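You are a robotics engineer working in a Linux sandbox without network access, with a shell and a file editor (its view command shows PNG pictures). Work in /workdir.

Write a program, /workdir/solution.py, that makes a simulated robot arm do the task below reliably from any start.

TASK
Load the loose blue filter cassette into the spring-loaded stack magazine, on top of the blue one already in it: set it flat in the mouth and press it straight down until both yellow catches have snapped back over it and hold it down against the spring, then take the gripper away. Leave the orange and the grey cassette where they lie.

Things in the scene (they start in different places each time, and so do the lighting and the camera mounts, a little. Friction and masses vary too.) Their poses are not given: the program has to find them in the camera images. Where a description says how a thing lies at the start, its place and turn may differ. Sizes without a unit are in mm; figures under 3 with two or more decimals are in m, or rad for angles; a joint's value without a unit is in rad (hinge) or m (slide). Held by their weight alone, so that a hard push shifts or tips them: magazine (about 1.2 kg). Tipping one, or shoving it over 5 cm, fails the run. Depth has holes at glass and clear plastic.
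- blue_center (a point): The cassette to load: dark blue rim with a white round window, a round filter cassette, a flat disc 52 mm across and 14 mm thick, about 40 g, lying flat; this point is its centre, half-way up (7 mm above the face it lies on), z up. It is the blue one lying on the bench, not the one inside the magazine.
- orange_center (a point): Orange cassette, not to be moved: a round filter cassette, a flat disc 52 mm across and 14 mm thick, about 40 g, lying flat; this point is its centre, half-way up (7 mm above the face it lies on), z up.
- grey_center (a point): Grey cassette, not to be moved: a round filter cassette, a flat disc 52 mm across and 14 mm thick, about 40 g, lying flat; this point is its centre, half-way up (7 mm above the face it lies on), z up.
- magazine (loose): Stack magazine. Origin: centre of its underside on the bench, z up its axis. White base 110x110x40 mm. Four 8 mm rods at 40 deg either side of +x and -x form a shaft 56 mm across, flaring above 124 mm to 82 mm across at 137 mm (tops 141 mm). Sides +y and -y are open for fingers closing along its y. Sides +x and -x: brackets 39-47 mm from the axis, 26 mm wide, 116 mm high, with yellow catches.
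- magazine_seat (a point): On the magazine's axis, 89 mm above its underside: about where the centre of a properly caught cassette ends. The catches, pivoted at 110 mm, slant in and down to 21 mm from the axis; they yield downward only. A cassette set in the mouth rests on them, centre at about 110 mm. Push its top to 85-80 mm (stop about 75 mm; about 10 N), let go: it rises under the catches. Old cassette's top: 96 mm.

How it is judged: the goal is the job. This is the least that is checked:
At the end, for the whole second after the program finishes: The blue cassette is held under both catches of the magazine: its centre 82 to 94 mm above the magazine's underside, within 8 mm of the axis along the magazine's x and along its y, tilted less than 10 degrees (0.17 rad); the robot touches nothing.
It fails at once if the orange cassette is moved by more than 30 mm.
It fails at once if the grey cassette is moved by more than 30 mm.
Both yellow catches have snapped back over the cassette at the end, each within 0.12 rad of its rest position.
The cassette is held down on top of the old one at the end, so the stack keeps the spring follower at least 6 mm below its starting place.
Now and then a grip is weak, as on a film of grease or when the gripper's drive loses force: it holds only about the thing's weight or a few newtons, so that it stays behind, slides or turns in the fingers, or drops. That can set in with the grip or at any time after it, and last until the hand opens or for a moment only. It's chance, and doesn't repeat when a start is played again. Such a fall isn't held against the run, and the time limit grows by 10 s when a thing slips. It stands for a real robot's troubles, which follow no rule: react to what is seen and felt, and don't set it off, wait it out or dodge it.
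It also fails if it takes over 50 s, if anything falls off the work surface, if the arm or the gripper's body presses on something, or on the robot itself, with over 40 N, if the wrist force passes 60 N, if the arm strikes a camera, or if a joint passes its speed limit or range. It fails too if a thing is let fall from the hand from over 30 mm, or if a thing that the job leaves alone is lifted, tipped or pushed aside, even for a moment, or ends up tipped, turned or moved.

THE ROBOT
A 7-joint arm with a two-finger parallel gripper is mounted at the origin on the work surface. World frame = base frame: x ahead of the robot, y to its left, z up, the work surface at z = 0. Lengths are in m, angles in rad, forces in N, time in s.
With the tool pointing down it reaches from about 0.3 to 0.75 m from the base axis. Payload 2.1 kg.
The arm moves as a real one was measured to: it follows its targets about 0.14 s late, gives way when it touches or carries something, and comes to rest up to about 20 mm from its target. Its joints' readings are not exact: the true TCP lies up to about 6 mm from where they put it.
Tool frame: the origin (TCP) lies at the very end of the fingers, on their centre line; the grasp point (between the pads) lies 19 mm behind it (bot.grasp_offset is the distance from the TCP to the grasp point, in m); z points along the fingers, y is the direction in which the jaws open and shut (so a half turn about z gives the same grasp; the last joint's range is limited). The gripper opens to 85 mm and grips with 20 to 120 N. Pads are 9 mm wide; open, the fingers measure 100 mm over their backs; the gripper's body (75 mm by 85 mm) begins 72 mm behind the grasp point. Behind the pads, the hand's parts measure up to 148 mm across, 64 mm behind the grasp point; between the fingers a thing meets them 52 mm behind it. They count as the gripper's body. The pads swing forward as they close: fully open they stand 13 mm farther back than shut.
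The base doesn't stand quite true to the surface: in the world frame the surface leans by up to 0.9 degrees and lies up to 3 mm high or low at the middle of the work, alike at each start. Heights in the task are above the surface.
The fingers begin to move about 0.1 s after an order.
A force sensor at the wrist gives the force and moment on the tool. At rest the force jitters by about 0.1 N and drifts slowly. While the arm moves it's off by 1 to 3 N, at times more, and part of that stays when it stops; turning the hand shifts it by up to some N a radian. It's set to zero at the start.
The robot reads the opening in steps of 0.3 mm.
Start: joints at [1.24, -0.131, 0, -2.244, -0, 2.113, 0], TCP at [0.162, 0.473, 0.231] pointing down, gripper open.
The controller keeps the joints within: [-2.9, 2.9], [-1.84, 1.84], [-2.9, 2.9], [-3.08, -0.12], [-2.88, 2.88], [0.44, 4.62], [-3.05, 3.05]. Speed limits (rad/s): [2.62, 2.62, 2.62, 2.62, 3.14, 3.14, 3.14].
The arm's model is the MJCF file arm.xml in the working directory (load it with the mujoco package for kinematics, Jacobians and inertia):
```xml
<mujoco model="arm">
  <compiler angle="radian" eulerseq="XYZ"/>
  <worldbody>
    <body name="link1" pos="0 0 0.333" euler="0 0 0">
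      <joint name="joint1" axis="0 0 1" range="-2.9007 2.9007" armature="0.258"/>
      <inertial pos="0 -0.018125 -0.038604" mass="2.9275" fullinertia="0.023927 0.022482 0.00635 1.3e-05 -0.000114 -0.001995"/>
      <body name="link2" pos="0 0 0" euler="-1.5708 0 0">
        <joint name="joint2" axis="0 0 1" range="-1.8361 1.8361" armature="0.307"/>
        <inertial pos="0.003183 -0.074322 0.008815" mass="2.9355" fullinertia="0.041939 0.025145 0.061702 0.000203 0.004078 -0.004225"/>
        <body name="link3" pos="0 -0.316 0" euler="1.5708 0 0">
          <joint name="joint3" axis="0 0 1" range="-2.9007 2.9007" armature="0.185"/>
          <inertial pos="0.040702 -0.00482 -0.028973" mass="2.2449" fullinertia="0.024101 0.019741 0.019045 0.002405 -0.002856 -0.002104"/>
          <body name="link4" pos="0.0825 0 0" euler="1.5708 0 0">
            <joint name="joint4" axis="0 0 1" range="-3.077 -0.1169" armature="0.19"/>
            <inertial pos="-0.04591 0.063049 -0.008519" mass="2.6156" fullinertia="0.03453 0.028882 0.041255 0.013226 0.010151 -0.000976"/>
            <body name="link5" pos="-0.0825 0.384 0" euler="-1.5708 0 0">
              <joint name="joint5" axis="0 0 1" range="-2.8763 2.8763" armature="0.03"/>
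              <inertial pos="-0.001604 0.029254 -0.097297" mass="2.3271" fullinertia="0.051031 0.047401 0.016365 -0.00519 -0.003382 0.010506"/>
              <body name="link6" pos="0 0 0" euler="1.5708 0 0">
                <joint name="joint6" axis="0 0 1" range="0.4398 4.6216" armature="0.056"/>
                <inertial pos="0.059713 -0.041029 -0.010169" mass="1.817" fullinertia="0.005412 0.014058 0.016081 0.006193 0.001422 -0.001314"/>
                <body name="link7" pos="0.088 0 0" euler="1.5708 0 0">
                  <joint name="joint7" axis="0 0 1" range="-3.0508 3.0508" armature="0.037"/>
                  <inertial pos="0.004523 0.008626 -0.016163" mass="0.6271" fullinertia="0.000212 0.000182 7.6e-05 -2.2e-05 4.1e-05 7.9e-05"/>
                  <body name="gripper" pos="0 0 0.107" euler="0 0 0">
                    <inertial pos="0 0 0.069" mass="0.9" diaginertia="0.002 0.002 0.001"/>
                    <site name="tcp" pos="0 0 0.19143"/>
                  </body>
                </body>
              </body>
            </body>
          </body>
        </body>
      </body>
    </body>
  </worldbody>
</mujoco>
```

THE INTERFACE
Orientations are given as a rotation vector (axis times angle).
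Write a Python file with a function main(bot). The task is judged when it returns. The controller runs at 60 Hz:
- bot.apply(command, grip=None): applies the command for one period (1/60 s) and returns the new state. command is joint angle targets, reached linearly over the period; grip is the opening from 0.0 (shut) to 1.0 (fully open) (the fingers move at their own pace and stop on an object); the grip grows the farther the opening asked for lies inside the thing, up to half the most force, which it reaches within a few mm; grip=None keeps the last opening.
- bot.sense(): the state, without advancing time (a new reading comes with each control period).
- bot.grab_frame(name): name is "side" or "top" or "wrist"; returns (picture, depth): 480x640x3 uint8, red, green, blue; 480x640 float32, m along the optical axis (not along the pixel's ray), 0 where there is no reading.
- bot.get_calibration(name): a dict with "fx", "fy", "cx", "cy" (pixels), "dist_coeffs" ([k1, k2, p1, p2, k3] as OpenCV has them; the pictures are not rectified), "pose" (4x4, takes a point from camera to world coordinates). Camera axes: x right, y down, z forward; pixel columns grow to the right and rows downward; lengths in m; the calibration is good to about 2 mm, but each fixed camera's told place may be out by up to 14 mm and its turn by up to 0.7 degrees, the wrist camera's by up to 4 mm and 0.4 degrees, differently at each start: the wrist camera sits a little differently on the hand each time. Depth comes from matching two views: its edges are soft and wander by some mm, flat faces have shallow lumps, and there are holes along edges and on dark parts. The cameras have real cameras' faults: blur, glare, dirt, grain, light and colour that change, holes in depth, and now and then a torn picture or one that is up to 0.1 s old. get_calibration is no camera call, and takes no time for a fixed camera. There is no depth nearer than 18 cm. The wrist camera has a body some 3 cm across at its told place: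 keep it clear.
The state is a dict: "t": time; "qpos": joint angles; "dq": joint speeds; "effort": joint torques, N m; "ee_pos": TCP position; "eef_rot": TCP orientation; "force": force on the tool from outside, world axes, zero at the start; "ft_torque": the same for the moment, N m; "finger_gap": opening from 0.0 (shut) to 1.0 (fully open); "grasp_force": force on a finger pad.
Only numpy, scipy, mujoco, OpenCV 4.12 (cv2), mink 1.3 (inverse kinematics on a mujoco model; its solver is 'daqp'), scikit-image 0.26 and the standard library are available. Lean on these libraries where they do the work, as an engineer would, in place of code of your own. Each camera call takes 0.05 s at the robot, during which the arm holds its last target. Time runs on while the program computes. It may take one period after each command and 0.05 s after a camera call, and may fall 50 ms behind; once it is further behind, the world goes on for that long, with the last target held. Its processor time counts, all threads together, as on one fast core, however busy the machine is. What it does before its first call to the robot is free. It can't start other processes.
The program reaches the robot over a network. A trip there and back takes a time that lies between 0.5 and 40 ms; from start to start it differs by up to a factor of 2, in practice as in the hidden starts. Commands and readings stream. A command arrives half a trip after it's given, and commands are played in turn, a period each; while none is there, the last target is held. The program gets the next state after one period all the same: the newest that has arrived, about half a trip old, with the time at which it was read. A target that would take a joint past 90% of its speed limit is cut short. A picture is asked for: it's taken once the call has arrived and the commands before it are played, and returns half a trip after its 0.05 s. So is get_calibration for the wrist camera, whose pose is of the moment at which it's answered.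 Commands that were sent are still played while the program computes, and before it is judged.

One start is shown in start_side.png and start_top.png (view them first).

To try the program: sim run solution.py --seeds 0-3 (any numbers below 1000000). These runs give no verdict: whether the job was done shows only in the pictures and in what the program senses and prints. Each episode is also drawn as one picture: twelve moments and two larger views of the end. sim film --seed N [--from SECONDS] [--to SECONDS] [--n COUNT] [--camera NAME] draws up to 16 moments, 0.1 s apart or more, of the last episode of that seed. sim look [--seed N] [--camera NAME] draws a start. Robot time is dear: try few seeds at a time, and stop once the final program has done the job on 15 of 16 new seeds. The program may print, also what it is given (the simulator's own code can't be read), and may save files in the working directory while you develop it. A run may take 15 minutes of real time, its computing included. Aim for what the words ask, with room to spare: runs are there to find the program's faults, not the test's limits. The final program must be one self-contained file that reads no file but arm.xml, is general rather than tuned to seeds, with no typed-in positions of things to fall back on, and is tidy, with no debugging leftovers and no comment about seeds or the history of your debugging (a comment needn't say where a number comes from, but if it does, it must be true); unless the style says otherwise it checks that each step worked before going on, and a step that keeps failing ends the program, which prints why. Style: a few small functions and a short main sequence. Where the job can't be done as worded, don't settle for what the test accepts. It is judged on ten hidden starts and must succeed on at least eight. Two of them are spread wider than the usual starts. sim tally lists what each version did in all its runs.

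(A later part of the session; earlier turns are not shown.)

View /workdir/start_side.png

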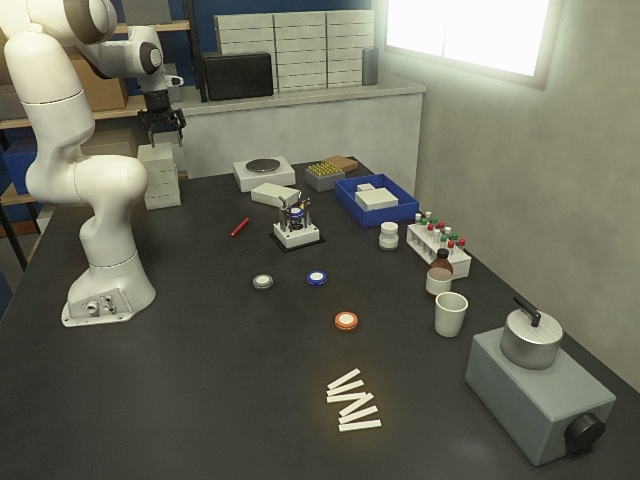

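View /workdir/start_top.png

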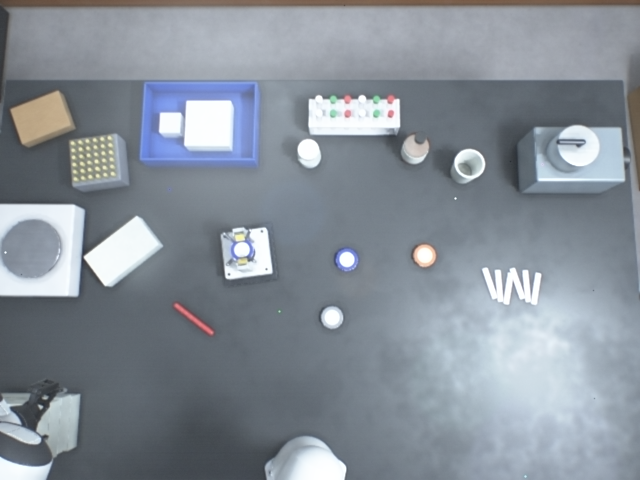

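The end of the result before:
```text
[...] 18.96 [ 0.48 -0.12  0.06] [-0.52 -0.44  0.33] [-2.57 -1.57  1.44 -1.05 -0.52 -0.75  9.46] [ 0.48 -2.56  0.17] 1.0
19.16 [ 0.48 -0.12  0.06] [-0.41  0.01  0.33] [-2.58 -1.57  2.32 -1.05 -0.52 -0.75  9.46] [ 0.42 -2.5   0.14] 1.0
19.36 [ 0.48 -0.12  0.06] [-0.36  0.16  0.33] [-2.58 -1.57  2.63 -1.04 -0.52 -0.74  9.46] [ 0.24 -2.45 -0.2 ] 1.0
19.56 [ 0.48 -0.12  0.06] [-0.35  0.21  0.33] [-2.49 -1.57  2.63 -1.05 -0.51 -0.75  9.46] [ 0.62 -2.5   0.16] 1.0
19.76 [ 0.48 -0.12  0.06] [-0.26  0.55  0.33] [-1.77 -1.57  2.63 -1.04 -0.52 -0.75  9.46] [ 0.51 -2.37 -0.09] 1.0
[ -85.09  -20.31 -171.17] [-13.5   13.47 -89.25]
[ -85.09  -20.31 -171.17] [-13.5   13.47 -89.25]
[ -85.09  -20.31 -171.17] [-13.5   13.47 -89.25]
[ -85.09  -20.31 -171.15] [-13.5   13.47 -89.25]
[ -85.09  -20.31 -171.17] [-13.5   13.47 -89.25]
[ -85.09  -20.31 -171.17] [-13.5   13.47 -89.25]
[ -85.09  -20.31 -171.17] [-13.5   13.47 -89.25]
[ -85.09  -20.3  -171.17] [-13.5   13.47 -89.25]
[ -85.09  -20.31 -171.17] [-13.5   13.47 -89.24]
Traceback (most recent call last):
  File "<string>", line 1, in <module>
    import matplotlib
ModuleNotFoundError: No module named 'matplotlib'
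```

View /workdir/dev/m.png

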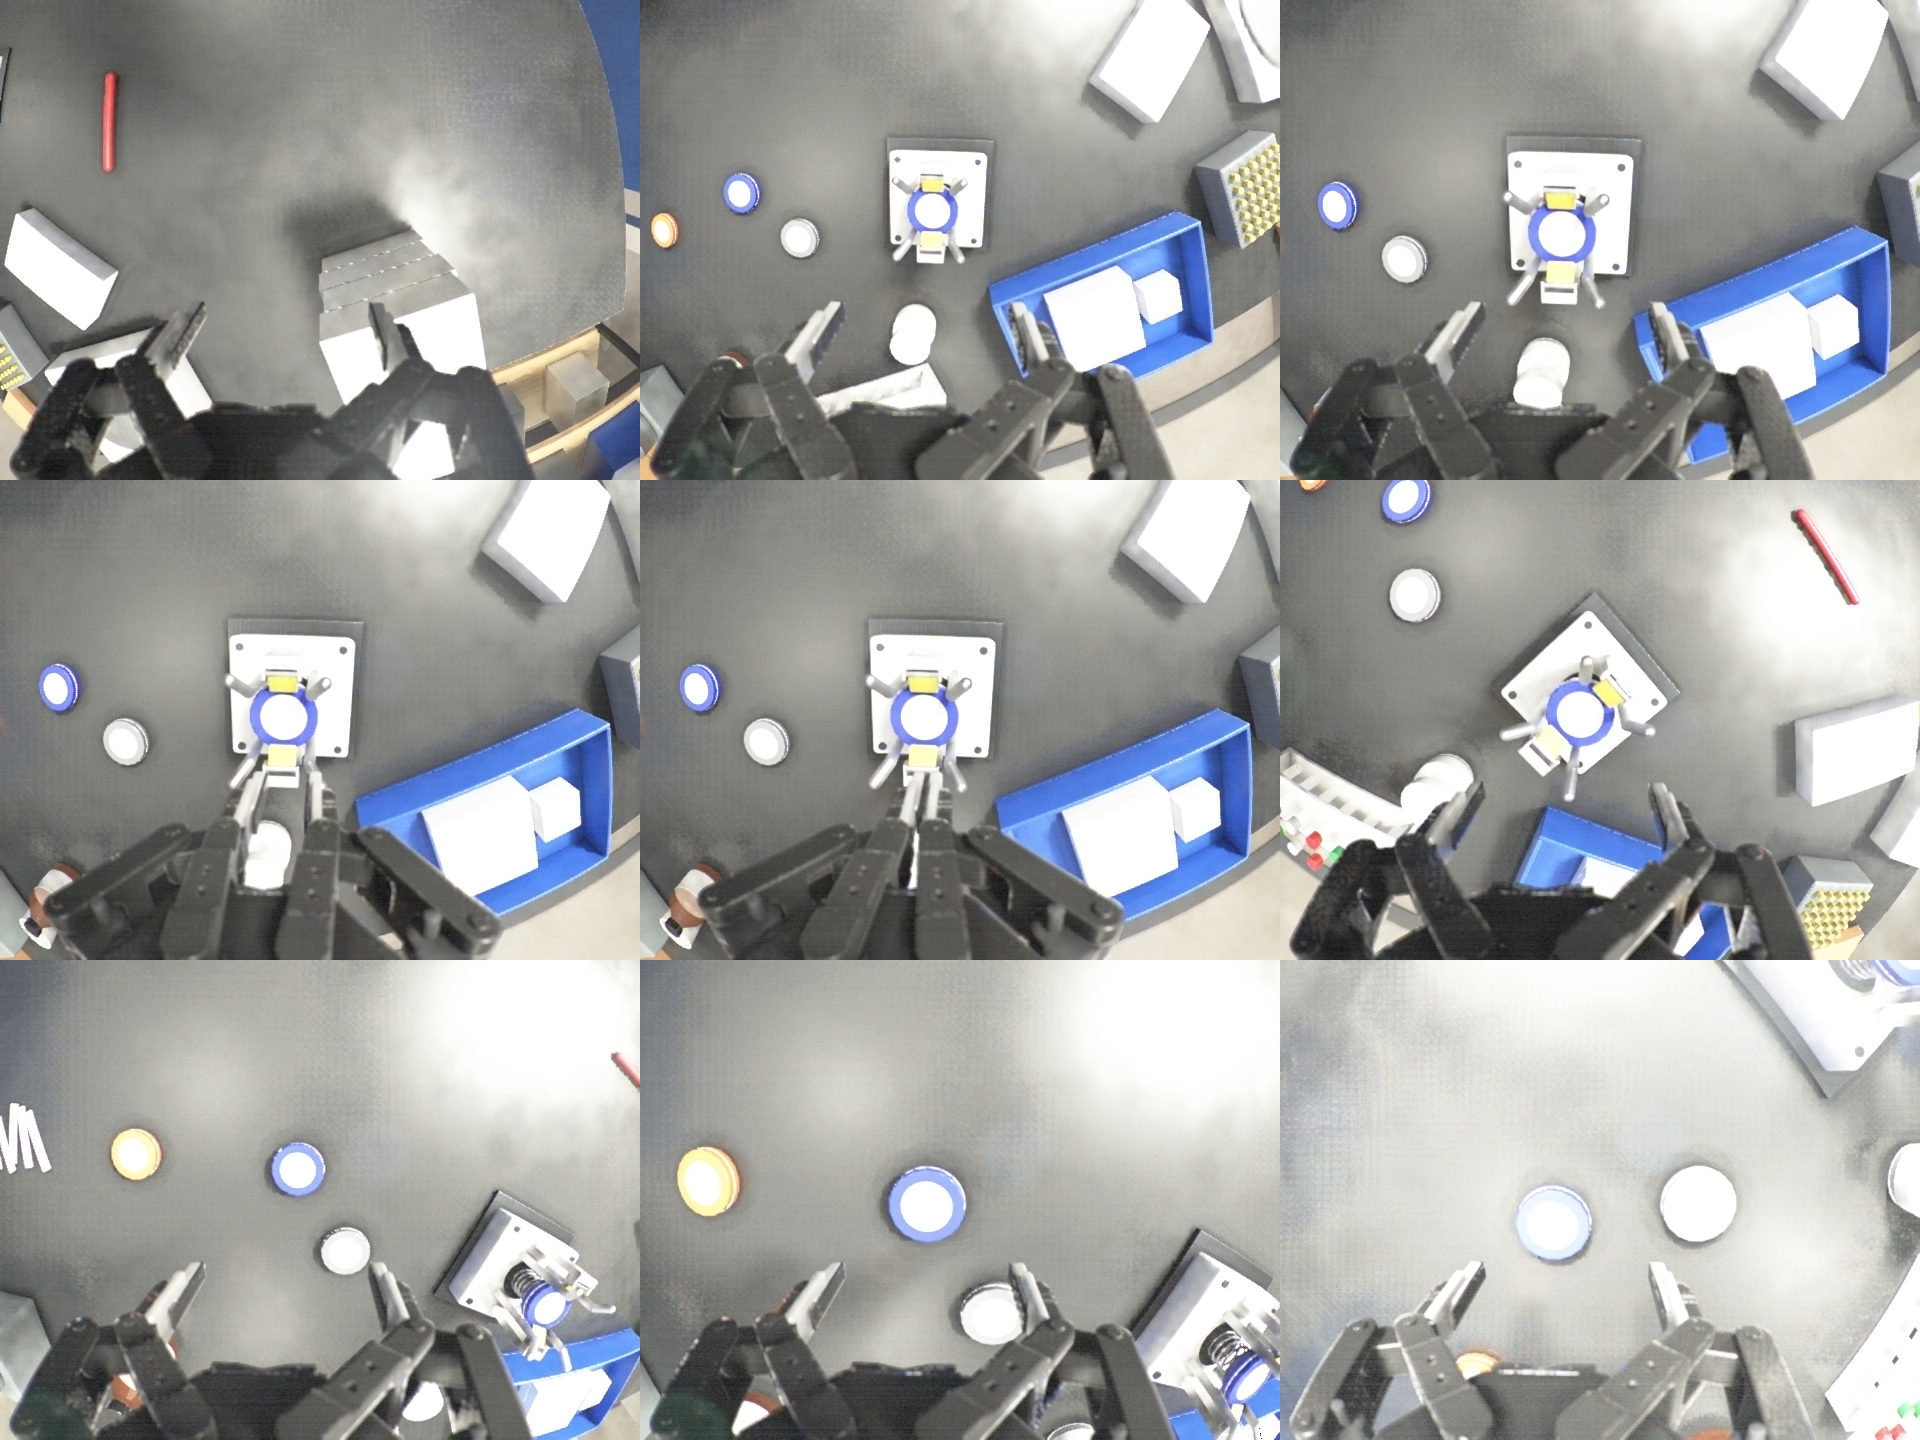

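```bash
cd /workdir; cat > dev/id.py <<'E'
import pickle,numpy as np,mujoco
np.set_printoptions(precision=2,suppress=True,linewidth=170)
log,fr=pickle.load(open('dev/c1.pkl','rb'))
m=mujoco.MjModel.from_xml_path('arm.xml');d=mujoco.MjData(m)
t=np.array([l['t'] for l in log]);q=np.array([l['qpos'] for l in log]);dq=np.array([l['dq'] for l in log]);ef=np.array([l['effort'] for l in log])
cmd=np.array([l['qref']+l['b'] for l in log])
ddq=np.gradient(dq,t,axis=0)
G=[];J=[];Ma=[]
for i in range(len(t)):
    d.qpos[:]=q[i];d.qvel[:]=dq[i];mujoco.mj_forward(m,d);G.append(d.qfrc_bias.copy())
    j=np.zeros((6,7));mujoco.mj_jacSite(m,d,j[:3],j[3:],0);J.append(j)
    o=np.zeros(7);mujoco.mj_mulM(m,d,o,ddq[i]);Ma.append(o)
G=np.array(G);J=np.array(J);Ma=np.array(Ma);tau=ef-G
for lag in range(0,5):
    A=[];y=[]
    for i in range(10,len(t)):
        e=cmd[i-lag]-q[i];Jp,Jr=J[i][:3],J[i][3:]
        A.append(np.column_stack([np.diag(e),Jp.T@Jp@e,Jr.T@Jr@e,-np.diag(dq[i]),-Jp.T@Jp@dq[i],-Jr.T@Jr@dq[i],np.eye(7)]));y.append(tau[i])
    A=np.vstack(A);y=np.hstack(y);x=np.linalg.lstsq(A,y,rcond=None)[0];print(lag,np.std(A@x-y),x)
for j in range(7):
    k=abs(dq[:,j])>.02
    if k.sum()>10: print(j,np.linalg.lstsq(np.c_[np.sign(dq[k,j]),dq[k,j],np.ones(k.sum())],(tau-Ma)[k,j],rcond=None)[0],np.std(tau[:,j]))
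E
python dev/id.py
cat > dev/v2.py <<'E'
import pickle,numpy as np,cv2
log,fr=pickle.load(open('dev/c1.pkl','rb'))
o=[]
for k,(u,v) in [(2,(281,234)),(5,(300,234)),(7,(287,245)),(8,(274,262))]:
    (im,dep),c,s=fr[k]
    K=np.array([[c['fx'],0,c['cx']],[0,c['fy'],c['cy']],[0,0,1]])
    uv=np.mgrid[:480,:640][::-1].reshape(2,-1).T.astype(np.float32)
    r=cv2.undistortPoints(uv[:,None],K,c['dist_coeffs']).reshape(480,640,2)
    P=np.dstack([r,np.ones((480,640))])*dep[...,None]@c['pose'][:3,:3].T+c['pose'][:3,3]
    z=cv2.applyColorMap(np.clip((P[...,2]+.01)/(.16 if k<6 else .04)*255,0,255).astype(np.uint8),cv2.COLORMAP_TURBO); z[dep==0]=0
    print(P[v,u],(P[v,u-50:u+50:4,2]*1e3).round(0));print(im[v,u-50:u+50:6].T)
    o.append(cv2.resize(np.vstack([im[v-80:v+80,u-80:u+80,::-1],z[v-80:v+80,u-80:u+80]]),None,fx=3,fy=3,interpolation=cv2.INTER_CUBIC))
cv2.imwrite('dev/m.png',np.hstack(o))
E
python dev/v2.py
```

View /workdir/dev/m.png

```text
0 0.21654816300008367 [ 50.27  47.97  43.24  15.3   28.58  27.44  14.27 236.83   5.61   8.02   7.88  -4.58   3.84  -8.66   3.9    1.94  27.02   0.98  -0.27  -0.61  -0.22   0.28   0.07   0.21
  -0.04]
1 0.21516615835155553 [ 52.05  49.95  45.    14.7   30.43  30.28  14.84 267.77   6.59   7.27   7.85  -8.79   3.69  -8.08   4.1    1.8   27.51   1.03  -0.28  -0.48  -0.28   0.24   0.04   0.26
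  -0.05]
2 0.22804527873106997 [ 52.12  51.84  47.    13.76  32.36  32.88  14.78 297.93   7.34   6.27   7.73 -13.84   3.48  -7.21   4.14   1.55  26.99   1.02  -0.31  -0.36  -0.34   0.21   0.01   0.3
  -0.05]
3 0.25406725550588644 [ 50.49  53.6   49.15  12.61  34.22  35.09  14.29 324.04   7.68   5.1    7.5  -19.39   3.21  -6.09   4.     1.24  25.15   0.94  -0.35  -0.25  -0.4    0.18  -0.01   0.34
  -0.05]
4 0.288798217944524 [ 47.62  55.12  51.26  11.42  35.82  36.77  13.63 342.84   7.58   3.91   7.13 -24.9    2.92  -4.86   3.68   0.94  21.89   0.8   -0.4   -0.17  -0.45   0.15  -0.03   0.37
  -0.05]
0 [ 0.46 -0.68 -0.46] 0.7571676935884913
1 [ 1.29  0.32 -1.68] 1.4713087890876346
2 [ 0.55 -5.37  0.4 ] 0.6982128359492803
3 [0.89 0.01 0.69] 0.933430427760717
5 [ 0.48 -0.    0.05] 0.39834701960404256
6 [ 0.38 -0.04 -0.01] 0.3075299749113444
[0.52600121 0.16719108 0.34163134] [ 41.  42. 342. 342. 342.  98.  98.  98.  98.  97.  98.  97. 342. 342.
 342.  99.  98.  99.  97.  98.  98.  98.  42.  41.  41.]
[[254 254 245 145 136 253 255 255 255 255 255 255 254 127 172 255 255]
 [252 254 245 156 154 255 255 255 255 255 255 255 253 144 178 255 255]
 [245 253 242 226 244 255 255 255 255 255 255 254 255 253 239 255 255]]
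[0.57982532 0.11478982 0.09749528] [341. 105. 102.  95.  97.  97.  97.  97.  98.  98.  97.  98.  97.  98.
  97.  98.  97.  98.  98.  98.  97. 341. 101. 108. 111.]
[[239 228 158 129 138 254 255 255 255 255 255 255 250  94 166 163 227]
 [237 228 160 144 156 255 255 255 255 255 255 255 250 106 169 160 226]
 [232 225 165 240 243 255 255 255 255 255 255 254 255 217 222 165 222]]
[ 0.46605832 -0.12651345  0.01335829] [-1. -0. -2. 13. 13. 13. 13. 14. 13. 14. 13. 13. 13. 13. 12. 14. 13. 14.
 14. 13. 14. 13.  1. -0. -1.]
[[142 101 134 162 249 255 255 255 255 255 255 255 253 168 168 127 144]
 [142 101 144 185 255 255 255 255 255 255 255 255 255 186 185 130 146]
 [140  98 202 253 255 255 255 255 255 255 255 255 255 248 243 136 141]]
[ 0.46919177 -0.12673724  0.01276815] [ -1.  -1.  -3.  13.  12.  12.  11.  12.  12.  13.  14.  13.  13.  14.
  14. 232. 232. 232. 232.  12.  14.  12.  -1.  -1.  -2.]
[[231 225 231 241 254 255 255 255 255 255 255 255 253 234 208 190 217]
 [230 224 237 249 255 255 255 255 255 255 255 255 255 244 213 188 217]
 [225 219 250 255 255 255 255 255 255 255 255 255 255 255 230 183 209]]
```

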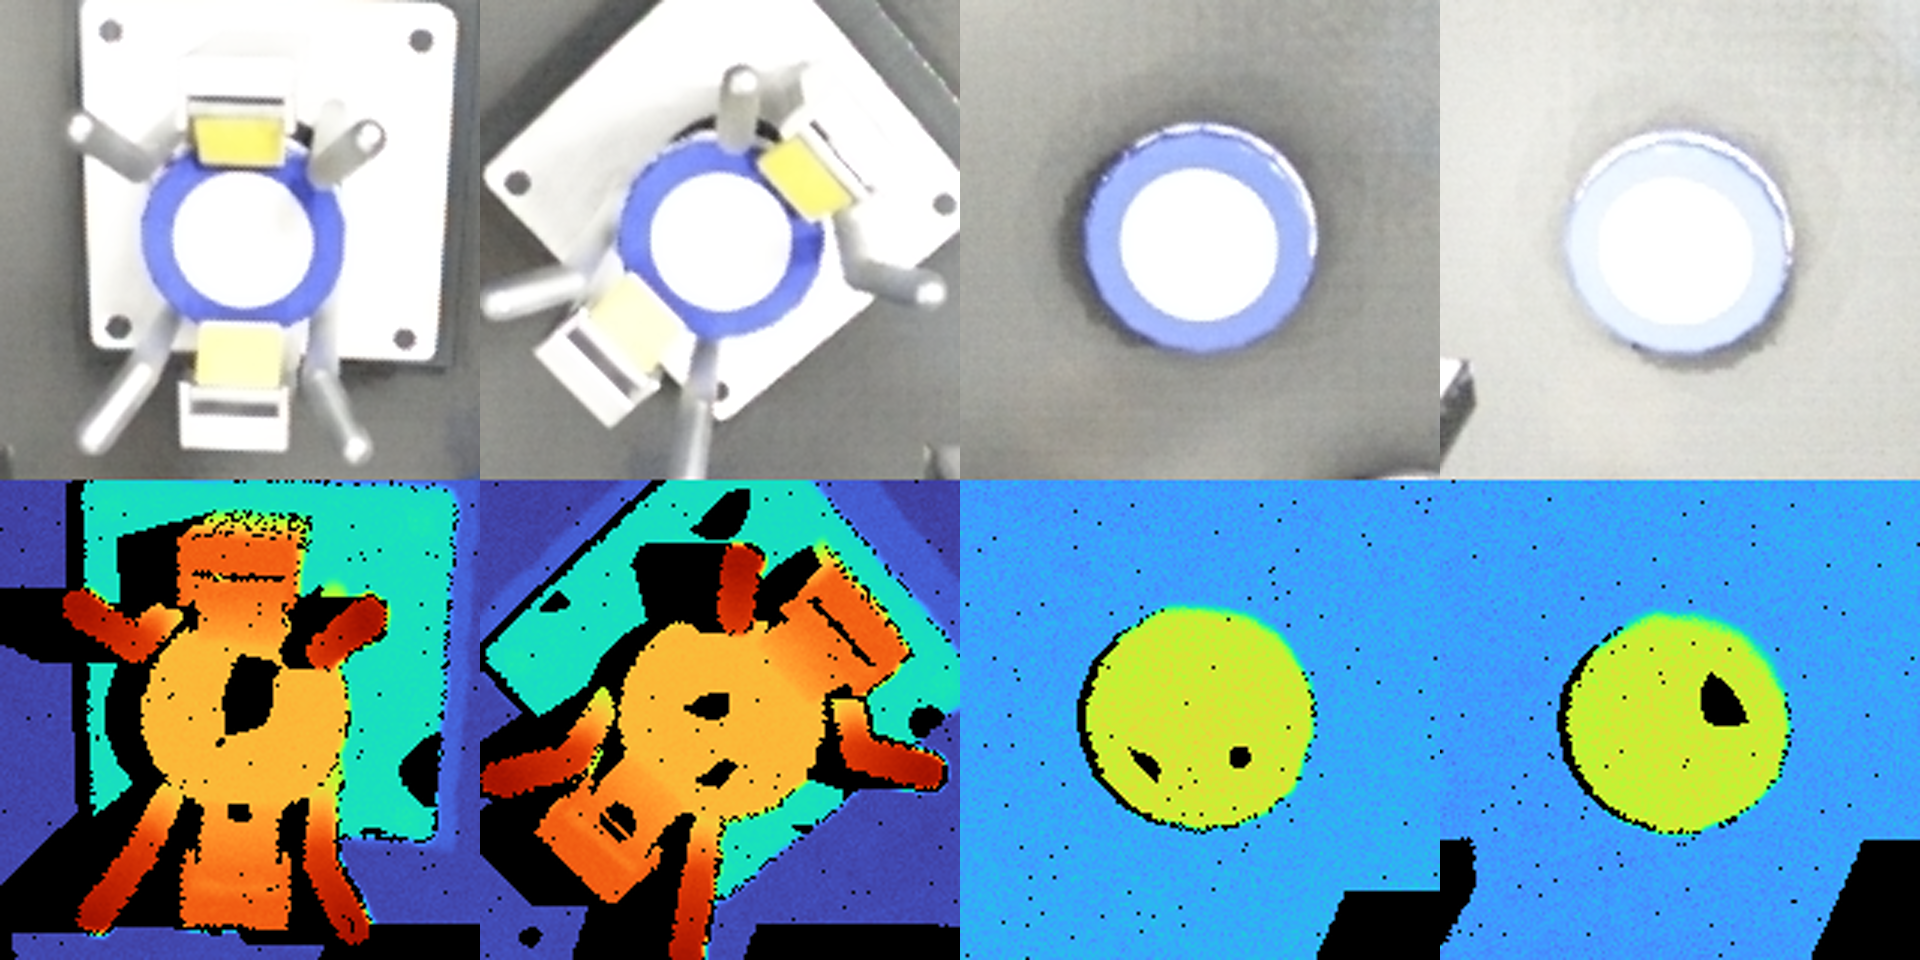

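```bash
cd /workdir; cat > dev/sur.py <<'E'
import pickle,numpy as np,mujoco,mink
from scipy.optimize import least_squares
from scipy.spatial.transform import Rotation as Rot
np.set_printoptions(precision=2,suppress=True,linewidth=170)
class Sur:
    def __init__(s,x,q0,delay=1):
        s.m=mujoco.MjModel.from_xml_path('arm.xml');s.m.opt.gravity[:]=0;s.m.opt.timestep=1/480
        s.m.dof_frictionloss[:]=x[:7];s.m.dof_solref[:,0]=.005;s.m.dof_solimp[:,:2]=.99;s.x=x
        s.d=mujoco.MjData(s.m);s.d.qpos[:]=q0;mujoco.mj_forward(s.m,s.d);s.c=[q0.copy()]*(delay+1);s.J=np.zeros((6,7))
    def step(s,c):
        s.c=s.c[1:]+[c];x=s.x;J=s.J;mujoco.mj_jacSite(s.m,s.d,J[:3],J[3:],0)
        Kp=np.diag([40,30,50,25,35,25,10.])*x[7]+J.T@np.diag([x[8]]*3+[x[9]]*3)@J
        Kd=np.diag([4,6,5,5,3,2,1.])*x[10]+J.T@np.diag([x[11]]*3+[x[12]]*3)@J
        for i in range(8):
            s.d.qfrc_applied[:]=Kp@(s.c[0]-s.d.qpos)-Kd@s.d.qvel;mujoco.mj_step(s.m,s.d)
        return s.d.qpos.copy()
if __name__=='__main__':
    log,fr=pickle.load(open('dev/c1.pkl','rb'))
    q=np.array([l['qpos'] for l in log]);cmd=np.array([l['qref']+l['b'] for l in log])
    def f(x):
        s=Sur(x,q[0]);return (np.array([s.step(c) for c in cmd])-q).ravel()*1e3
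    r=least_squares(f,[.5,1.2,.5,.9,.4,.48,.38,1,400,15,1,37,2],diff_step=.02,x_scale='jac',bounds=(0,2000),max_nfev=15)
    print(r.x,r.fun.reshape(-1,7).std(0));np.save('dev/x.npy',r.x)
E
python dev/sur.py
cat > dev/tune.py <<'E'
import sys;sys.path.insert(0,'dev')
from sur import *
x=np.load('dev/x.npy');m=mujoco.MjModel.from_xml_path('arm.xml');d=mujoco.MjData(m)
def down(y): return Rot.from_euler('z',y).as_matrix()@np.diag([1,-1,-1.])
q0=np.array([1.24,-.131,0,-2.244,0,2.113,0]);cfg=mink.Configuration(m,q0)
task=mink.FrameTask('tcp','site',1.,.3); post=mink.PostureTask(m,[1e-3,1e-3,3e-2,1e-3,1e-3,1e-3,1e-3]); post.set_target(q0)
p=np.array([.162,.473,.231,1.24]);Q=[];P=[];seg=[]
for g,T in [([.6,.2,.19,-.4],2.5),([.48,-.12,.09,0],1.8),([.48,-.12,.0,0],1.5),([.48,-.12,.17,0],1.5),([.6,.2,.17,-.4],1.8),([.6,.2,.1,-.4],1.5)]:
    g=np.array(g);n=int(T*60);a=len(Q)
    for i in range(1,n+91):
        u=min(i/n,1);u=u**3*(10-15*u+6*u*u);r=p+u*(g-p)
        task.set_target(mink.SE3.from_rotation_and_translation(mink.SO3.from_matrix(down(r[3])),r[:3]))
        cfg.integrate_inplace(mink.solve_ik(cfg,[task,post],1/60,'daqp',1e-6),1/60);Q.append(cfg.q);P.append(r[:3])
    p=g;seg.append((a,a+n))
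Q=np.array(Q);P=np.array(P)
def run(kp,ki,L,delay,clip=.01):
    s=Sur(x,q0,delay);b=np.zeros(7);q=q0;o=[]
    for i in range(len(Q)):
        e=Q[max(i-L,0)]-q;b=np.clip(b+ki/60*np.clip(e,-clip,clip),-.08,.08)
        q=s.step(Q[i]+b+kp*e);d.qpos[:]=q;mujoco.mj_kinematics(m,d);o.append(d.site_xpos[0].copy())
    E=(np.array(o)-P)*1e3;N=np.linalg.norm(E,axis=1)
    print(kp,ki,L,delay,'e@.25',np.array([N[b+15] for a,b in seg]).max().round(1),'e@.5',np.array([N[b+30] for a,b in seg]).max().round(1),'e@1+',np.array([N[b+60:b+90].max() for a,b in seg]).max().round(1),'lat',np.array([np.linalg.norm(E[a:b+30,:2],axis=1).max() for a,b in [seg[2],seg[3],seg[5]]]))
for delay in (1,4):
  for kp,ki in [(0,3),(1,4),(1,8),(1.5,8),(2,8),(2,14)]:
    for L in (6,10): run(kp,ki,L,delay)
E
python dev/tune.py
```

```text
[  0.97   1.15   0.5    0.91   0.31   0.63   0.41   0.91 218.87  14.6    0.8   27.58   2.46] [3.94 5.25 3.17 2.88 2.97 3.28 3.83]
0 3 6 1 e@.25 17.5 e@.5 15.9 e@1+ 14.0 lat [3.4  7.17 5.37]
0 3 10 1 e@.25 12.3 e@.5 12.5 e@1+ 8.7 lat [7.47 2.74 6.49]
1 4 6 1 e@.25 6.0 e@.5 5.5 e@1+ 4.6 lat [2.4  5.44 3.92]
1 4 10 1 e@.25 3.9 e@.5 3.1 e@1+ 1.7 lat [2.58 1.52 2.44]
1 8 6 1 e@.25 4.1 e@.5 3.1 e@1+ 1.5 lat [3.73 3.79 2.  ]
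1 8 10 1 e@.25 3.2 e@.5 1.4 e@1+ 1.2 lat [2.24 3.2  2.39]
1.5 8 6 1 e@.25 2.6 e@.5 2.4 e@1+ 1.1 lat [1.87 3.93 2.09]
1.5 8 10 1 e@.25 2.8 e@.5 1.8 e@1+ 1.1 lat [2.1  1.73 2.52]
2 8 6 1 e@.25 2.5 e@.5 2.3 e@1+ 1.0 lat [1.95 2.81 2.15]
2 8 10 1 e@.25 2.1 e@.5 1.5 e@1+ 0.8 lat [1.98 2.6  2.01]
2 14 6 1 e@.25 1.8 e@.5 1.3 e@1+ 1.1 lat [2.93 3.36 1.25]
2 14 10 1 e@.25 2.4 e@.5 1.1 e@1+ 0.9 lat [2.53 3.31 1.32]
0 3 6 4 e@.25 20.8 e@.5 16.9 e@1+ 16.6 lat [3.63 8.28 6.59]
0 3 10 4 e@.25 15.3 e@.5 13.9 e@1+ 13.6 lat [3.31 6.07 5.48]
1 4 6 4 e@.25 10.2 e@.5 8.7 e@1+ 6.3 lat [1.96 6.24 5.59]
1 4 10 4 e@.25 5.2 e@.5 5.1 e@1+ 4.4 lat [2.56 5.91 3.9 ]
1 8 6 4 e@.25 8.8 e@.5 5.8 e@1+ 6.5 lat [6.33 6.97 1.68]
1 8 10 4 e@.25 6.3 e@.5 5.0 e@1+ 4.2 lat [5.4  5.54 2.04]
1.5 8 6 4 e@.25 8.4 e@.5 4.9 e@1+ 3.7 lat [3.7  5.35 2.18]
1.5 8 10 4 e@.25 8.5 e@.5 5.2 e@1+ 3.3 lat [4.31 4.   1.87]
2 8 6 4 e@.25 718.5 e@.5 775.8 e@1+ 1587.2 lat [ 123.32  430.39 1505.83]
2 8 10 4 e@.25 417.1 e@.5 541.3 e@1+ 1308.4 lat [ 159.12  423.15 1115.21]
2 14 6 4 e@.25 997.3 e@.5 1076.2 e@1+ 1354.6 lat [ 588.18 1286.69 1358.24]
2 14 10 4 e@.25 943.9 e@.5 1235.6 e@1+ 1542.9 lat [ 642.12 1210.75 1138.47]
```

```bash
cd /workdir; cat > solution.py <<'E'
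"""Load the loose blue cassette into the stack magazine.

The top camera finds things roughly and the wrist camera exactly. The cassette is gripped by its
edge, set on the catches and let go; the fingertips then press its rim down past the catches.
Lengths are in m, angles in rad, forces in N.
"""
from collections import deque, namedtuple

import cv2
import mink
import mujoco
import numpy as np
from scipy.spatial.transform import Rotation

DT = 1 / 60
UP = np.array([0.0, 0.0, 1.0])
TRIES = 3
WORKSPACE = np.array([[0.2, -0.5], [0.8, 0.5]])

THICKNESS, RADIUS, WINDOW_RADIUS = 0.014, 0.026, 0.018
# Heights above the magazine's underside; the last three are those of a cassette's top.
BASE_TOP, RODS_TOP = 0.040, 0.141
CAUGHT_TOP, RESTING_TOP, PRESSED_TOP = 0.096, 0.117, 0.082

# Gripper openings as a share of the stroke, and how far the fingertips then stand behind the TCP.
STROKE = 0.085
OPEN, GRIP, PRESS = 1.0, 0.48, 0.40
SETBACK_OPEN, SETBACK_GRIP, SETBACK_PRESS = 0.013, 0.0035, 0.001
TOUCH_FORCE, MAX_FORCE = 5.0, 25.0
TRAVEL_HEIGHT = 0.19

Cassette = namedtuple("Cassette", "top tilt")  # centre of the upper face, and its slope
Magazine = namedtuple("Magazine", "cassette floor yaw caught")  # with its uppermost cassette


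class StepFailed(Exception):
    pass


def require(condition, reason):
    if not condition:
        raise StepFailed(reason)


def retry(step, *args):
    """Run a step until it works, TRIES times at most."""
    for _ in range(TRIES - 1):
        try:
            return step(*args)
        except StepFailed as reason:
            print(f"{step.__name__}: {reason}; trying again")
    return step(*args)


def heading(angle):
    """Horizontal unit vector(s) at the given angle(s)."""
    return np.stack([np.cos(angle), np.sin(angle), np.zeros_like(angle)], axis=-1)


def at_height(point, z):
    return np.array([point[0], point[1], z])


def nearest_half_turn(yaw, reference):
    return reference + (yaw - reference + np.pi / 2) % np.pi - np.pi / 2


class Arm:
    """Straight moves with the tool pointing down. Joint feedback takes out friction and sag."""

    LAG_PERIODS, KP, KI = 11, 1.0, 6.0

    def __init__(self, bot):
        self.bot, self.state = bot, bot.sense()
        q = self.state["qpos"]
        model = mujoco.MjModel.from_xml_path("arm.xml")
        self.ik = mink.Configuration(model, q)
        self.tool = mink.FrameTask("tcp", "site", position_cost=1.0, orientation_cost=0.3)
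        self.posture = mink.PostureTask(model, cost=[1e-3, 1e-3, 3e-2, 1e-3, 1e-3, 1e-3, 1e-3])
        self.posture.set_target(q)
        self.limits = [mink.ConfigurationLimit(model, min_distance_from_limits=0.1)]
        self.recent = deque([q], maxlen=self.LAG_PERIODS)
        self.bias = np.zeros(7)
        x_axis = Rotation.from_rotvec(self.state["eef_rot"]).as_matrix()[:, 0]
        self.target, self.yaw = self.position.copy(), np.arctan2(x_axis[1], x_axis[0])
        self.home = self.target + 0.02 * UP, self.yaw
        self.opening = OPEN
        self.height_error = 0.0  # a height by touch less the same height by the wrist camera

    @property
    def position(self):
        return self.state["ee_pos"]

    def holding(self):
        return abs(self.state["finger_gap"] * STROKE - 2 * RADIUS) < 0.005

    def step(self):
        turn = mink.SO3.from_rpy_radians(np.pi, 0.0, self.yaw)
        self.tool.set_target(mink.SE3.from_rotation_and_translation(turn, self.target))
        speed = mink.solve_ik(self.ik, [self.tool, self.posture], DT, "daqp", 1e-6, limits=self.limits)
        self.ik.integrate_inplace(speed, DT)
        self.recent.append(self.ik.q)
        error = self.recent[0] - self.state["qpos"]
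        self.bias = np.clip(self.bias + self.KI * DT * np.clip(error, -0.01, 0.01), -0.1, 0.1)
        self.state = self.bot.apply(self.ik.q + self.bias + self.KP * error, self.opening)

    def move(self, goal, yaw=None, speed=0.25, carrying=False, guarded=True):
        """Minimum-jerk move at the given mean speed."""
        start, start_yaw = self.target, self.yaw
        turn = 0.0 if yaw is None else yaw - start_yaw
        seconds = max(0.4, np.linalg.norm(goal - start) / speed + 0.2, abs(turn) / 0.9)
        for u in np.linspace(0, 1, int(seconds / DT)):
            share = u**3 * (10 - 15 * u + 6 * u**2)
            self.target, self.yaw = start + share * (goal - start), start_yaw + share * turn
            self.step()
            require(not guarded or np.linalg.norm(self.state["force"]) < MAX_FORCE, "the hand met an obstacle")
            require(not carrying or self.holding(), "the cassette slipped out of the fingers")

    def settle(self, tolerance=0.0015, timeout=1.5):
        """Wait until the arm is at rest near its target, or the time is up."""
        for _ in range(int(timeout / DT)):
            self.step()
            if np.linalg.norm(self.position - self.target) < tolerance and max(abs(self.state["dq"])) < 0.02:
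                return

    def touch_down(self, lowest):
        """Descend slowly until something is felt; return the TCP's height there, or None."""
        unloaded = self.state["force"][2]
        while self.target[2] > lowest:
            self.target = self.target - 0.025 * DT * UP
            self.step()
            if self.state["force"][2] - unloaded > TOUCH_FORCE:
                return self.position[2]
        return None

    def set_fingers(self, opening):
        seconds = 0.3 + 0.6 * abs(opening - self.state["finger_gap"])
        self.opening = opening
        for _ in range(int(seconds / DT)):
            self.step()

    def rise(self):
        if self.target[2] < TRAVEL_HEIGHT - 0.001:
            self.move(at_height(self.target, TRAVEL_HEIGHT), speed=0.15, guarded=False)


class View:
    """One undistorted picture, with a world point for each pixel (NaN where there is no depth)."""

    def __init__(self, bot, name):
        picture, depth = bot.grab_frame(name)
        c = bot.get_calibration(name)
        self.matrix = np.array([[c["fx"], 0, c["cx"]], [0, c["fy"], c["cy"]], [0, 0, 1]])
        self.turn, self.origin = c["pose"][:3, :3], c["pose"][:3, 3]
        maps = cv2.initUndistortRectifyMap(
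            self.matrix, c["dist_coeffs"], None, self.matrix, depth.shape[::-1], cv2.CV_32FC1)
        picture = cv2.GaussianBlur(cv2.remap(picture.astype(np.float32), *maps, cv2.INTER_LINEAR), (0, 0), 0.7)
        self.red, self.blueness = picture[..., 0].copy(), picture[..., 2] - picture[..., 0]
        depth = cv2.remap(depth, *maps, cv2.INTER_NEAREST)
        depth[depth == 0] = np.nan
        v, u = np.indices(depth.shape)
        to_world = self.turn @ np.linalg.inv(self.matrix)
        self.points = (np.dstack([u * depth, v * depth, depth]) @ to_world.T + self.origin).astype(np.float32)

    def sample(self, image, places, interpolation=cv2.INTER_LINEAR):
        """The image's values where a 2-D array of world points appears in it."""
        pixels = (places - self.origin) @ self.turn @ self.matrix.T
        pixels = (pixels[..., :2] / pixels[..., 2:]).astype(np.float32)
        return cv2.remap(image, pixels, None, interpolation, borderMode=cv2.BORDER_REPLICATE)

    def around(self, centre, inner, outer):
        """The depth points between two horizontal distances from centre, relative to it."""
        offsets = self.points.reshape(-1, 3) - centre
        distance = np.hypot(offsets[:, 0], offsets[:, 1])
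        return offsets[(distance >= inner) & (distance < outer)]


def find_ring(view, corners, z):
    """The likeliest centre of a blue rim with a white window, at about height z between two corners."""
    cell, margin = 0.002, 18
    x, y = (np.arange(low - margin * cell, high + margin * cell, cell) for low, high in np.transpose(corners))
    grid = np.stack(np.meshgrid(x, y, [z], indexing="ij"), axis=-1)[:, :, 0]
    blue = cv2.GaussianBlur(view.sample(view.blueness, grid), (0, 0), 0.8)

    def circle(radius):
        shifts = np.rint(heading(np.arange(12) * np.pi / 6)[:, :2] * radius / cell).astype(int)
        return np.array([np.roll(blue, shift, (0, 1)) for shift in shifts])

    window = cv2.dilate(blue, cv2.getStructuringElement(cv2.MORPH_ELLIPSE, (11, 11)))
    score = np.median(circle((WINDOW_RADIUS + RADIUS) / 2) - np.maximum(window, circle(RADIUS + 0.008)), axis=0)
    heights = view.sample(view.points, grid, cv2.INTER_NEAREST)[..., 2]
    score[abs(heights - z) > 0.035] = 0
    score, grid = score[margin:-margin, margin:-margin], grid[margin:-margin, margin:-margin]
    require(score.max() > 10, "no blue cassette in sight")
    return grid.reshape(-1, 3)[score.argmax()]


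def polar_grid(centre, radii, normal=UP):
    """Points along 48 spokes about centre, in the plane with the given normal."""
    lean = Rotation.align_vectors([normal], [UP])[0]
    spokes = lean.apply(heading(np.linspace(0, 2 * np.pi, 48, endpoint=False)))
    return centre + spokes[:, None] * radii[:, None]


def trimmed_fit(terms, values, floor):
    """Linear least squares that drops outliers; returns the solution and which rows agree with it."""
    keep = np.ones(len(values), bool)
    for _ in range(5):
        solution = np.linalg.lstsq(terms[keep], values[keep], rcond=None)[0]
        misfit = abs(terms @ solution - values)
        keep = misfit < max(floor, 2 * np.median(misfit))
    return solution, misfit < floor


def window_centre(view, centre, normal=UP):
    """Centre of the white window, which must look round and of the right size in the given plane."""
    grid = polar_grid(centre, np.arange(0.011, 0.0245, 0.00025), normal)
    red = view.sample(view.red, grid)
    edge = grid[np.arange(len(grid)), (red[:, :-4] - red[:, 4:]).argmax(axis=1) + 2] - centre
    terms = np.column_stack([edge, np.full(len(edge), WINDOW_RADIUS)])
    solution, on_circle = trimmed_fit(terms, (edge**2).sum(axis=1) / (2 * WINDOW_RADIUS), 0.0008)
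    shift = solution[:3] * WINDOW_RADIUS
    radius = np.median(np.linalg.norm(edge - shift, axis=1))
    print("   window", on_circle.mean().round(2), (radius*1e3).round(1)) #DEV
    require(on_circle.mean() > 0.6 and abs(radius - WINDOW_RADIUS) < 0.002, "the cassette's window is not a circle")
    return centre + shift


def measure_cassette(view, near):
    """The cassette whose top is near a point, from its depth and its window."""
    ring = find_ring(view, [near[:2] - 0.05, near[:2] + 0.05], near[2])
    face = view.sample(view.points, polar_grid(ring, np.arange(0.004, 0.018, 0.001)), cv2.INTER_NEAREST)
    face = face[np.isfinite(face[..., 2])]
    require(len(face) > 100, "no depth on the cassette")
    (a, b, c), _ = trimmed_fit(np.column_stack([face[:, :2], np.ones(len(face))]), face[:, 2], 0.0015)
    normal = np.array([-a, -b, 1.0])
    ray = ring - view.origin
    on_face = view.origin + ray * (c - normal @ view.origin) / (normal @ ray)
    return Cassette(window_centre(view, on_face, normal), np.arctan(np.hypot(a, b)))


def magazine_yaw(view, axis, floor):
    """Direction of the brackets that carry the catches, taken away from the robot's base."""
    points = view.around(at_height(axis, floor), 0.030, 0.050)
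    points = points[(points[:, 2] > CAUGHT_TOP) & (points[:, 2] < RESTING_TOP + 0.004)]
    require(len(points) > 20, "the magazine's brackets are not in sight")
    angles = np.arctan2(points[:, 1], points[:, 0])
    yaw = np.angle(np.exp(2j * angles).sum()) / 2
    return nearest_half_turn(yaw, np.arctan2(axis[1], axis[0]))


def catches_cover(view, top, yaw):
    """Whether the blue rim is hidden at both catches."""
    rim = np.median(view.sample(view.blueness, polar_grid(top, np.array([0.021, 0.023]))))
    patch = np.array([[r * heading(yaw + a) for r in (0.0235, 0.0245)] for a in (-0.1, 0.0, 0.1)])
    seen = [np.median(view.sample(view.blueness, top + side * patch + 0.002 * UP)) for side in (1, -1)]
    print("   catches", rim, seen) #DEV
    return max(seen) < 0.25 * rim


def measure_magazine(bot, near):
    view = View(bot, "wrist")
    cassette = measure_cassette(view, near)
    heights = view.around(at_height(cassette.top, 0.0), 0.036, 0.052)[:, 2]
    heights = heights[abs(heights - BASE_TOP) < 0.02]
    require(len(heights) > 50, "the magazine's base is not in sight")
    floor = np.median(heights) - BASE_TOP
    yaw = magazine_yaw(view, cassette.top, floor)
    caught = (abs(cassette.top[2] - floor - CAUGHT_TOP) < 0.004 and cassette.tilt < 0.1
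              and catches_cover(view, cassette.top, yaw))
    print("   mag t=%.1f" % bot.sense()["t"], (cassette.top*1e3).round(1), "tilt %.3f floor %.1f h %.1f yaw %.3f" % (cassette.tilt, floor*1e3, (cassette.top[2]-floor)*1e3, yaw), caught) #DEV
    return Magazine(cassette, floor, yaw, caught)


def inspect_magazine(arm, near, yaw):
    arm.move(at_height(near, TRAVEL_HEIGHT), yaw)
    arm.settle(0.004)
    return retry(measure_magazine, arm.bot, at_height(near, (CAUGHT_TOP + RESTING_TOP) / 2))


def in_mouth(magazine):
    return magazine.cassette.top[2] - magazine.floor > CAUGHT_TOP + THICKNESS / 2


def grasp_yaw(view, top, preferred):
    """The hand's yaw that keeps fingers and body clear of the neighbours and is nearest to preferred."""
    points = view.around(top, RADIUS + 0.010, 0.13)
    points[:, 2] -= np.percentile(points[:, 2], 30)
    parts = [(0.006, 0.050, 0.008), (0.020, 0.074, 0.030), (0.043, 0.074, 0.070)]  # half x, half y, lowest z

    def merit(yaw):
        x, y = abs(points @ heading(yaw)), abs(points @ heading(yaw + np.pi / 2))
        gaps = np.concatenate([np.maximum(x - hx, y - hy)[points[:, 2] > z] for hx, hy, z in parts])
        return np.sort(np.append(gaps, [0.025] * 4))[3] - 0.005 * abs(yaw - preferred)

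    return max(preferred + np.linspace(-np.pi / 2, np.pi / 2, 19), key=merit)


def pick(arm, overview, preferred_yaw):
    """Grip the loose cassette; return the centre of its top relative to the TCP."""
    rough = find_ring(overview, WORKSPACE, THICKNESS)
    arm.move(at_height(rough, TRAVEL_HEIGHT), grasp_yaw(overview, rough, preferred_yaw))
    arm.move(at_height(rough, 0.15))
    arm.settle(0.004)
    top = retry(lambda: measure_cassette(View(arm.bot, "wrist"), rough)).top
    touching = top[2] - THICKNESS - SETBACK_OPEN
    arm.move(at_height(top, touching + 0.025), speed=0.12)
    arm.settle()
    touched = arm.touch_down(touching - 0.03)
    print("   pick t=%.1f" % arm.state["t"], (rough*1e3).round(), (top*1e3).round(1), "yaw %.2f" % arm.yaw, touched and (touched-touching)*1e3) #DEV
    require(touched is not None and abs(touched - touching) < 0.010, "the fingers did not reach the bench")
    arm.height_error = touched - touching
    arm.move(at_height(top, touched + SETBACK_OPEN - SETBACK_GRIP + 0.003))
    arm.settle()
    arm.set_fingers(GRIP)
    print("   grip", arm.state["finger_gap"]*85, arm.state["grasp_force"], (top - arm.position)*1e3) #DEV
    require(arm.holding(), "the fingers missed the cassette")
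    return (top[2] - arm.position[2]) * UP


def held_top(arm, offset):
    """Where the top of the held cassette is now, relative to the TCP; it must still lie flat."""
    view = View(arm.bot, "wrist")
    expected = arm.position + offset
    ring = find_ring(view, [expected[:2] - 0.014, expected[:2] + 0.014], expected[2])
    return window_centre(view, ring) - arm.position


def set_in_mouth(arm, magazine, offset):
    axis = magazine.cassette.top
    arm.move(at_height(arm.target, TRAVEL_HEIGHT - 0.02), speed=0.15, carrying=True)
    arm.move(at_height(axis, TRAVEL_HEIGHT - 0.02), magazine.yaw, carrying=True)
    arm.settle(0.003)
    offset = retry(held_top, arm, offset)
    print("   held t=%.1f" % arm.state["t"], (offset*1e3).round(1)) #DEV
    arm.move(at_height(axis, magazine.floor + RODS_TOP + THICKNESS) - offset, speed=0.1, carrying=True)
    arm.settle()
    arm.move(at_height(axis, magazine.floor + RESTING_TOP) - offset, speed=0.04, carrying=True)
    arm.settle(0.002, timeout=0.6)
    print("   set", (arm.position-arm.target)*1e3, arm.state["force"]) #DEV
    arm.set_fingers(OPEN)


def put_back(arm, spot, yaw):
    """Lay a cassette that sits badly in the fingers down where it was taken."""
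    arm.rise()
    arm.move(at_height(spot, TRAVEL_HEIGHT), yaw)
    arm.move(spot + 0.03 * UP, speed=0.12)
    arm.touch_down(spot[2] - 0.02)
    arm.set_fingers(OPEN)


def feed(arm):
    """Bring the loose cassette into the magazine's mouth; return the magazine as then seen."""
    arm.rise()
    arm.opening = OPEN
    arm.move(*arm.home)
    overview = View(arm.bot, "top")
    rough = find_ring(overview, WORKSPACE, (CAUGHT_TOP + RESTING_TOP) / 2)
    floor = np.percentile(overview.around(at_height(rough, 0.0), 0.09, 0.13)[:, 2], 30)
    yaw = magazine_yaw(overview, rough, floor)
    print("   rough", (rough*1e3).round(), yaw) #DEV
    arm.move(at_height(rough, arm.home[0][2]), yaw)
    magazine = inspect_magazine(arm, rough, yaw)
    if in_mouth(magazine):
        return magazine
    offset = pick(arm, overview, magazine.yaw)
    spot, yaw = arm.target, arm.yaw
    try:
        set_in_mouth(arm, magazine, offset)
    except StepFailed:
        if arm.holding():
            put_back(arm, spot, yaw)
        raise
    arm.rise()
    magazine = inspect_magazine(arm, magazine.cassette.top, magazine.yaw)
    require(in_mouth(magazine), "the cassette is not in the magazine's mouth")
    return magazine


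def press(arm, magazine):
    """Push the cassette past the catches with both fingertips on its rim, and check that they hold it."""
    axis, floor = magazine.cassette.top, magazine.floor + arm.height_error - SETBACK_PRESS
    arm.opening = PRESS
    try:
        arm.move(at_height(axis, axis[2] + 0.015), magazine.yaw, speed=0.12)
        arm.settle()
        arm.move(at_height(axis, floor + PRESSED_TOP), speed=0.03)
        arm.settle(0.002)
        print(f"pressed to {1000 * (arm.position[2] - floor):.0f} mm with {arm.state['force'][2]:.0f} N")
        arm.move(at_height(axis, floor + RESTING_TOP), speed=0.05, guarded=False)
    finally:
        arm.rise()
    arm.opening = OPEN
    require(inspect_magazine(arm, axis, magazine.yaw).caught, "the catches do not hold the cassette")


def main(bot):
    arm = Arm(bot)
    try:
        magazine = retry(feed, arm)
        retry(press, arm, magazine)
        print("done: both catches hold the cassette")
    except StepFailed as reason:
        print(f"giving up: {reason}")
        arm.rise()
E
cat > dev/rec.py <<'E'
import pickle,time,numpy as np
np.set_printoptions(precision=2,suppress=True)
ns={'__name__':'sol'};exec(compile(open('solution.py').read(),'solution.py','exec'),ns)
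class B:
    def __init__(s,b): s.b=b;s.log=[];s.fr=[]
    def sense(s): return s.b.sense()
    def apply(s,c,g=None):
        r=s.b.apply(c,g);s.log.append(r);return r
    def grab_frame(s,n):
        s.f=s.b.grab_frame(n);return s.f
    def get_calibration(s,n):
        c=s.b.get_calibration(n);s.fr.append((n,s.f,c,s.b.sense()));return c
def main(bot):
    b=B(bot)
    try: ns['main'](b)
    finally:
        fn='dev/r_%d.pkl'%(time.time()*100%1e8);print(fn)
        pickle.dump((b.log,b.fr),open(fn,'wb'))
E
cat > dev/off.py <<'E'
import sys,pickle,glob,time,numpy as np;sys.path.insert(0,'.')
from solution import *
class F:
    def __init__(s,f,c): s.f=f;s.c=c
    def grab_frame(s,n): return s.f
    def get_calibration(s,n): return s.c
    def sense(s): return {'t':0}
if __name__=='__main__':
  d=pickle.load(open(glob.glob('dev/c0_*')[0],'rb'));t=time.time()
  v=View(F(*d['top']),'top');print(time.time()-t);r=find_ring(v,WORKSPACE,.106);print(time.time()-t);l=find_ring(v,WORKSPACE,.014);print(r,l,magazine_yaw(v,r,0),grasp_yaw(v,l,-.4),time.time()-t)
  log,fr=pickle.load(open('dev/c1.pkl','rb'))
  for k in range(1,6): measure_magazine(F(*fr[k][:2]),r)
  for k in range(6,9): print(measure_cassette(View(F(*fr[k][:2]),''),l))
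E
python dev/off.py
```

```text
0.09416866302490234
0.2010347843170166
[0.588 0.116 0.106] [ 0.478 -0.126  0.014] -0.5031197475860665 -0.4 0.3234419822692871
   window 1.0 17.6
   catches 97.54413 [np.float32(-48.41371), np.float32(-114.199776)]
   mag t=0.0 [582.1 113.4  97.7] tilt 0.019 floor 1.5 h 96.2 yaw -0.430 True
   window 1.0 17.6
   catches 111.43406 [np.float32(-47.65123), np.float32(-122.59026)]
   mag t=0.0 [582.  113.6  97.6] tilt 0.005 floor 1.6 h 96.0 yaw -0.415 True
   window 1.0 17.5
   catches 111.72478 [np.float32(-49.12142), np.float32(-121.14429)]
   mag t=0.0 [581.8 113.6  97.7] tilt 0.012 floor 1.6 h 96.1 yaw -0.432 True
   window 1.0 17.5
   catches 111.525055 [np.float32(-50.096313), np.float32(-122.91449)]
   mag t=0.0 [582.  113.7  97.7] tilt 0.015 floor 1.5 h 96.2 yaw -0.433 True
   window 1.0 17.6
   catches 109.51535 [np.float32(-26.638088), np.float32(-114.77358)]
   mag t=0.0 [580.2 114.9  97.6] tilt 0.013 floor 1.1 h 96.4 yaw -0.471 True
   window 0.96 18.0
Cassette(top=array([ 0.46835554, -0.12701752,  0.01189405]), tilt=np.float64(0.02038049044903727))
   window 0.98 17.8
Cassette(top=array([ 0.46734816, -0.12719519,  0.01307999]), tilt=np.float64(0.014244132282005563))
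   window 0.52 21.9
Traceback (most recent call last):
  File "/workdir/dev/off.py", line 13, in <module>
    for k in range(6,9): print(measure_cassette(View(F(*fr[k][:2]),''),l))
                               ~~~~~~~~~~~~~~~~^^^^^^^^^^^^^^^^^^^^^^^^^^
  File "/workdir/solution.py", line 239, in measure_cassette
    return Cassette(window_centre(view, on_face, normal), np.arctan(np.hypot(a, b)))
                    ~~~~~~~~~~~~~^^^^^^^^^^^^^^^^^^^^^^^
  File "/workdir/solution.py", line 225, in window_centre
    require(on_circle.mean() > 0.6 and abs(radius - WINDOW_RADIUS) < 0.002, "the cassette's window is not a circle")
    ~~~~~~~^^^^^^^^^^^^^^^^^^^^^^^^^^^^^^^^^^^^^^^^^^^^^^^^^^^^^^^^^^^^^^^^^^^^^^^^^^^^^^^^^^^^^^^^^^^^^^^^^^^^^^^^^
  File "/workdir/solution.py", line 42, in require
    raise StepFailed(reason)
solution.StepFailed: the cassette's window is not a circle
```

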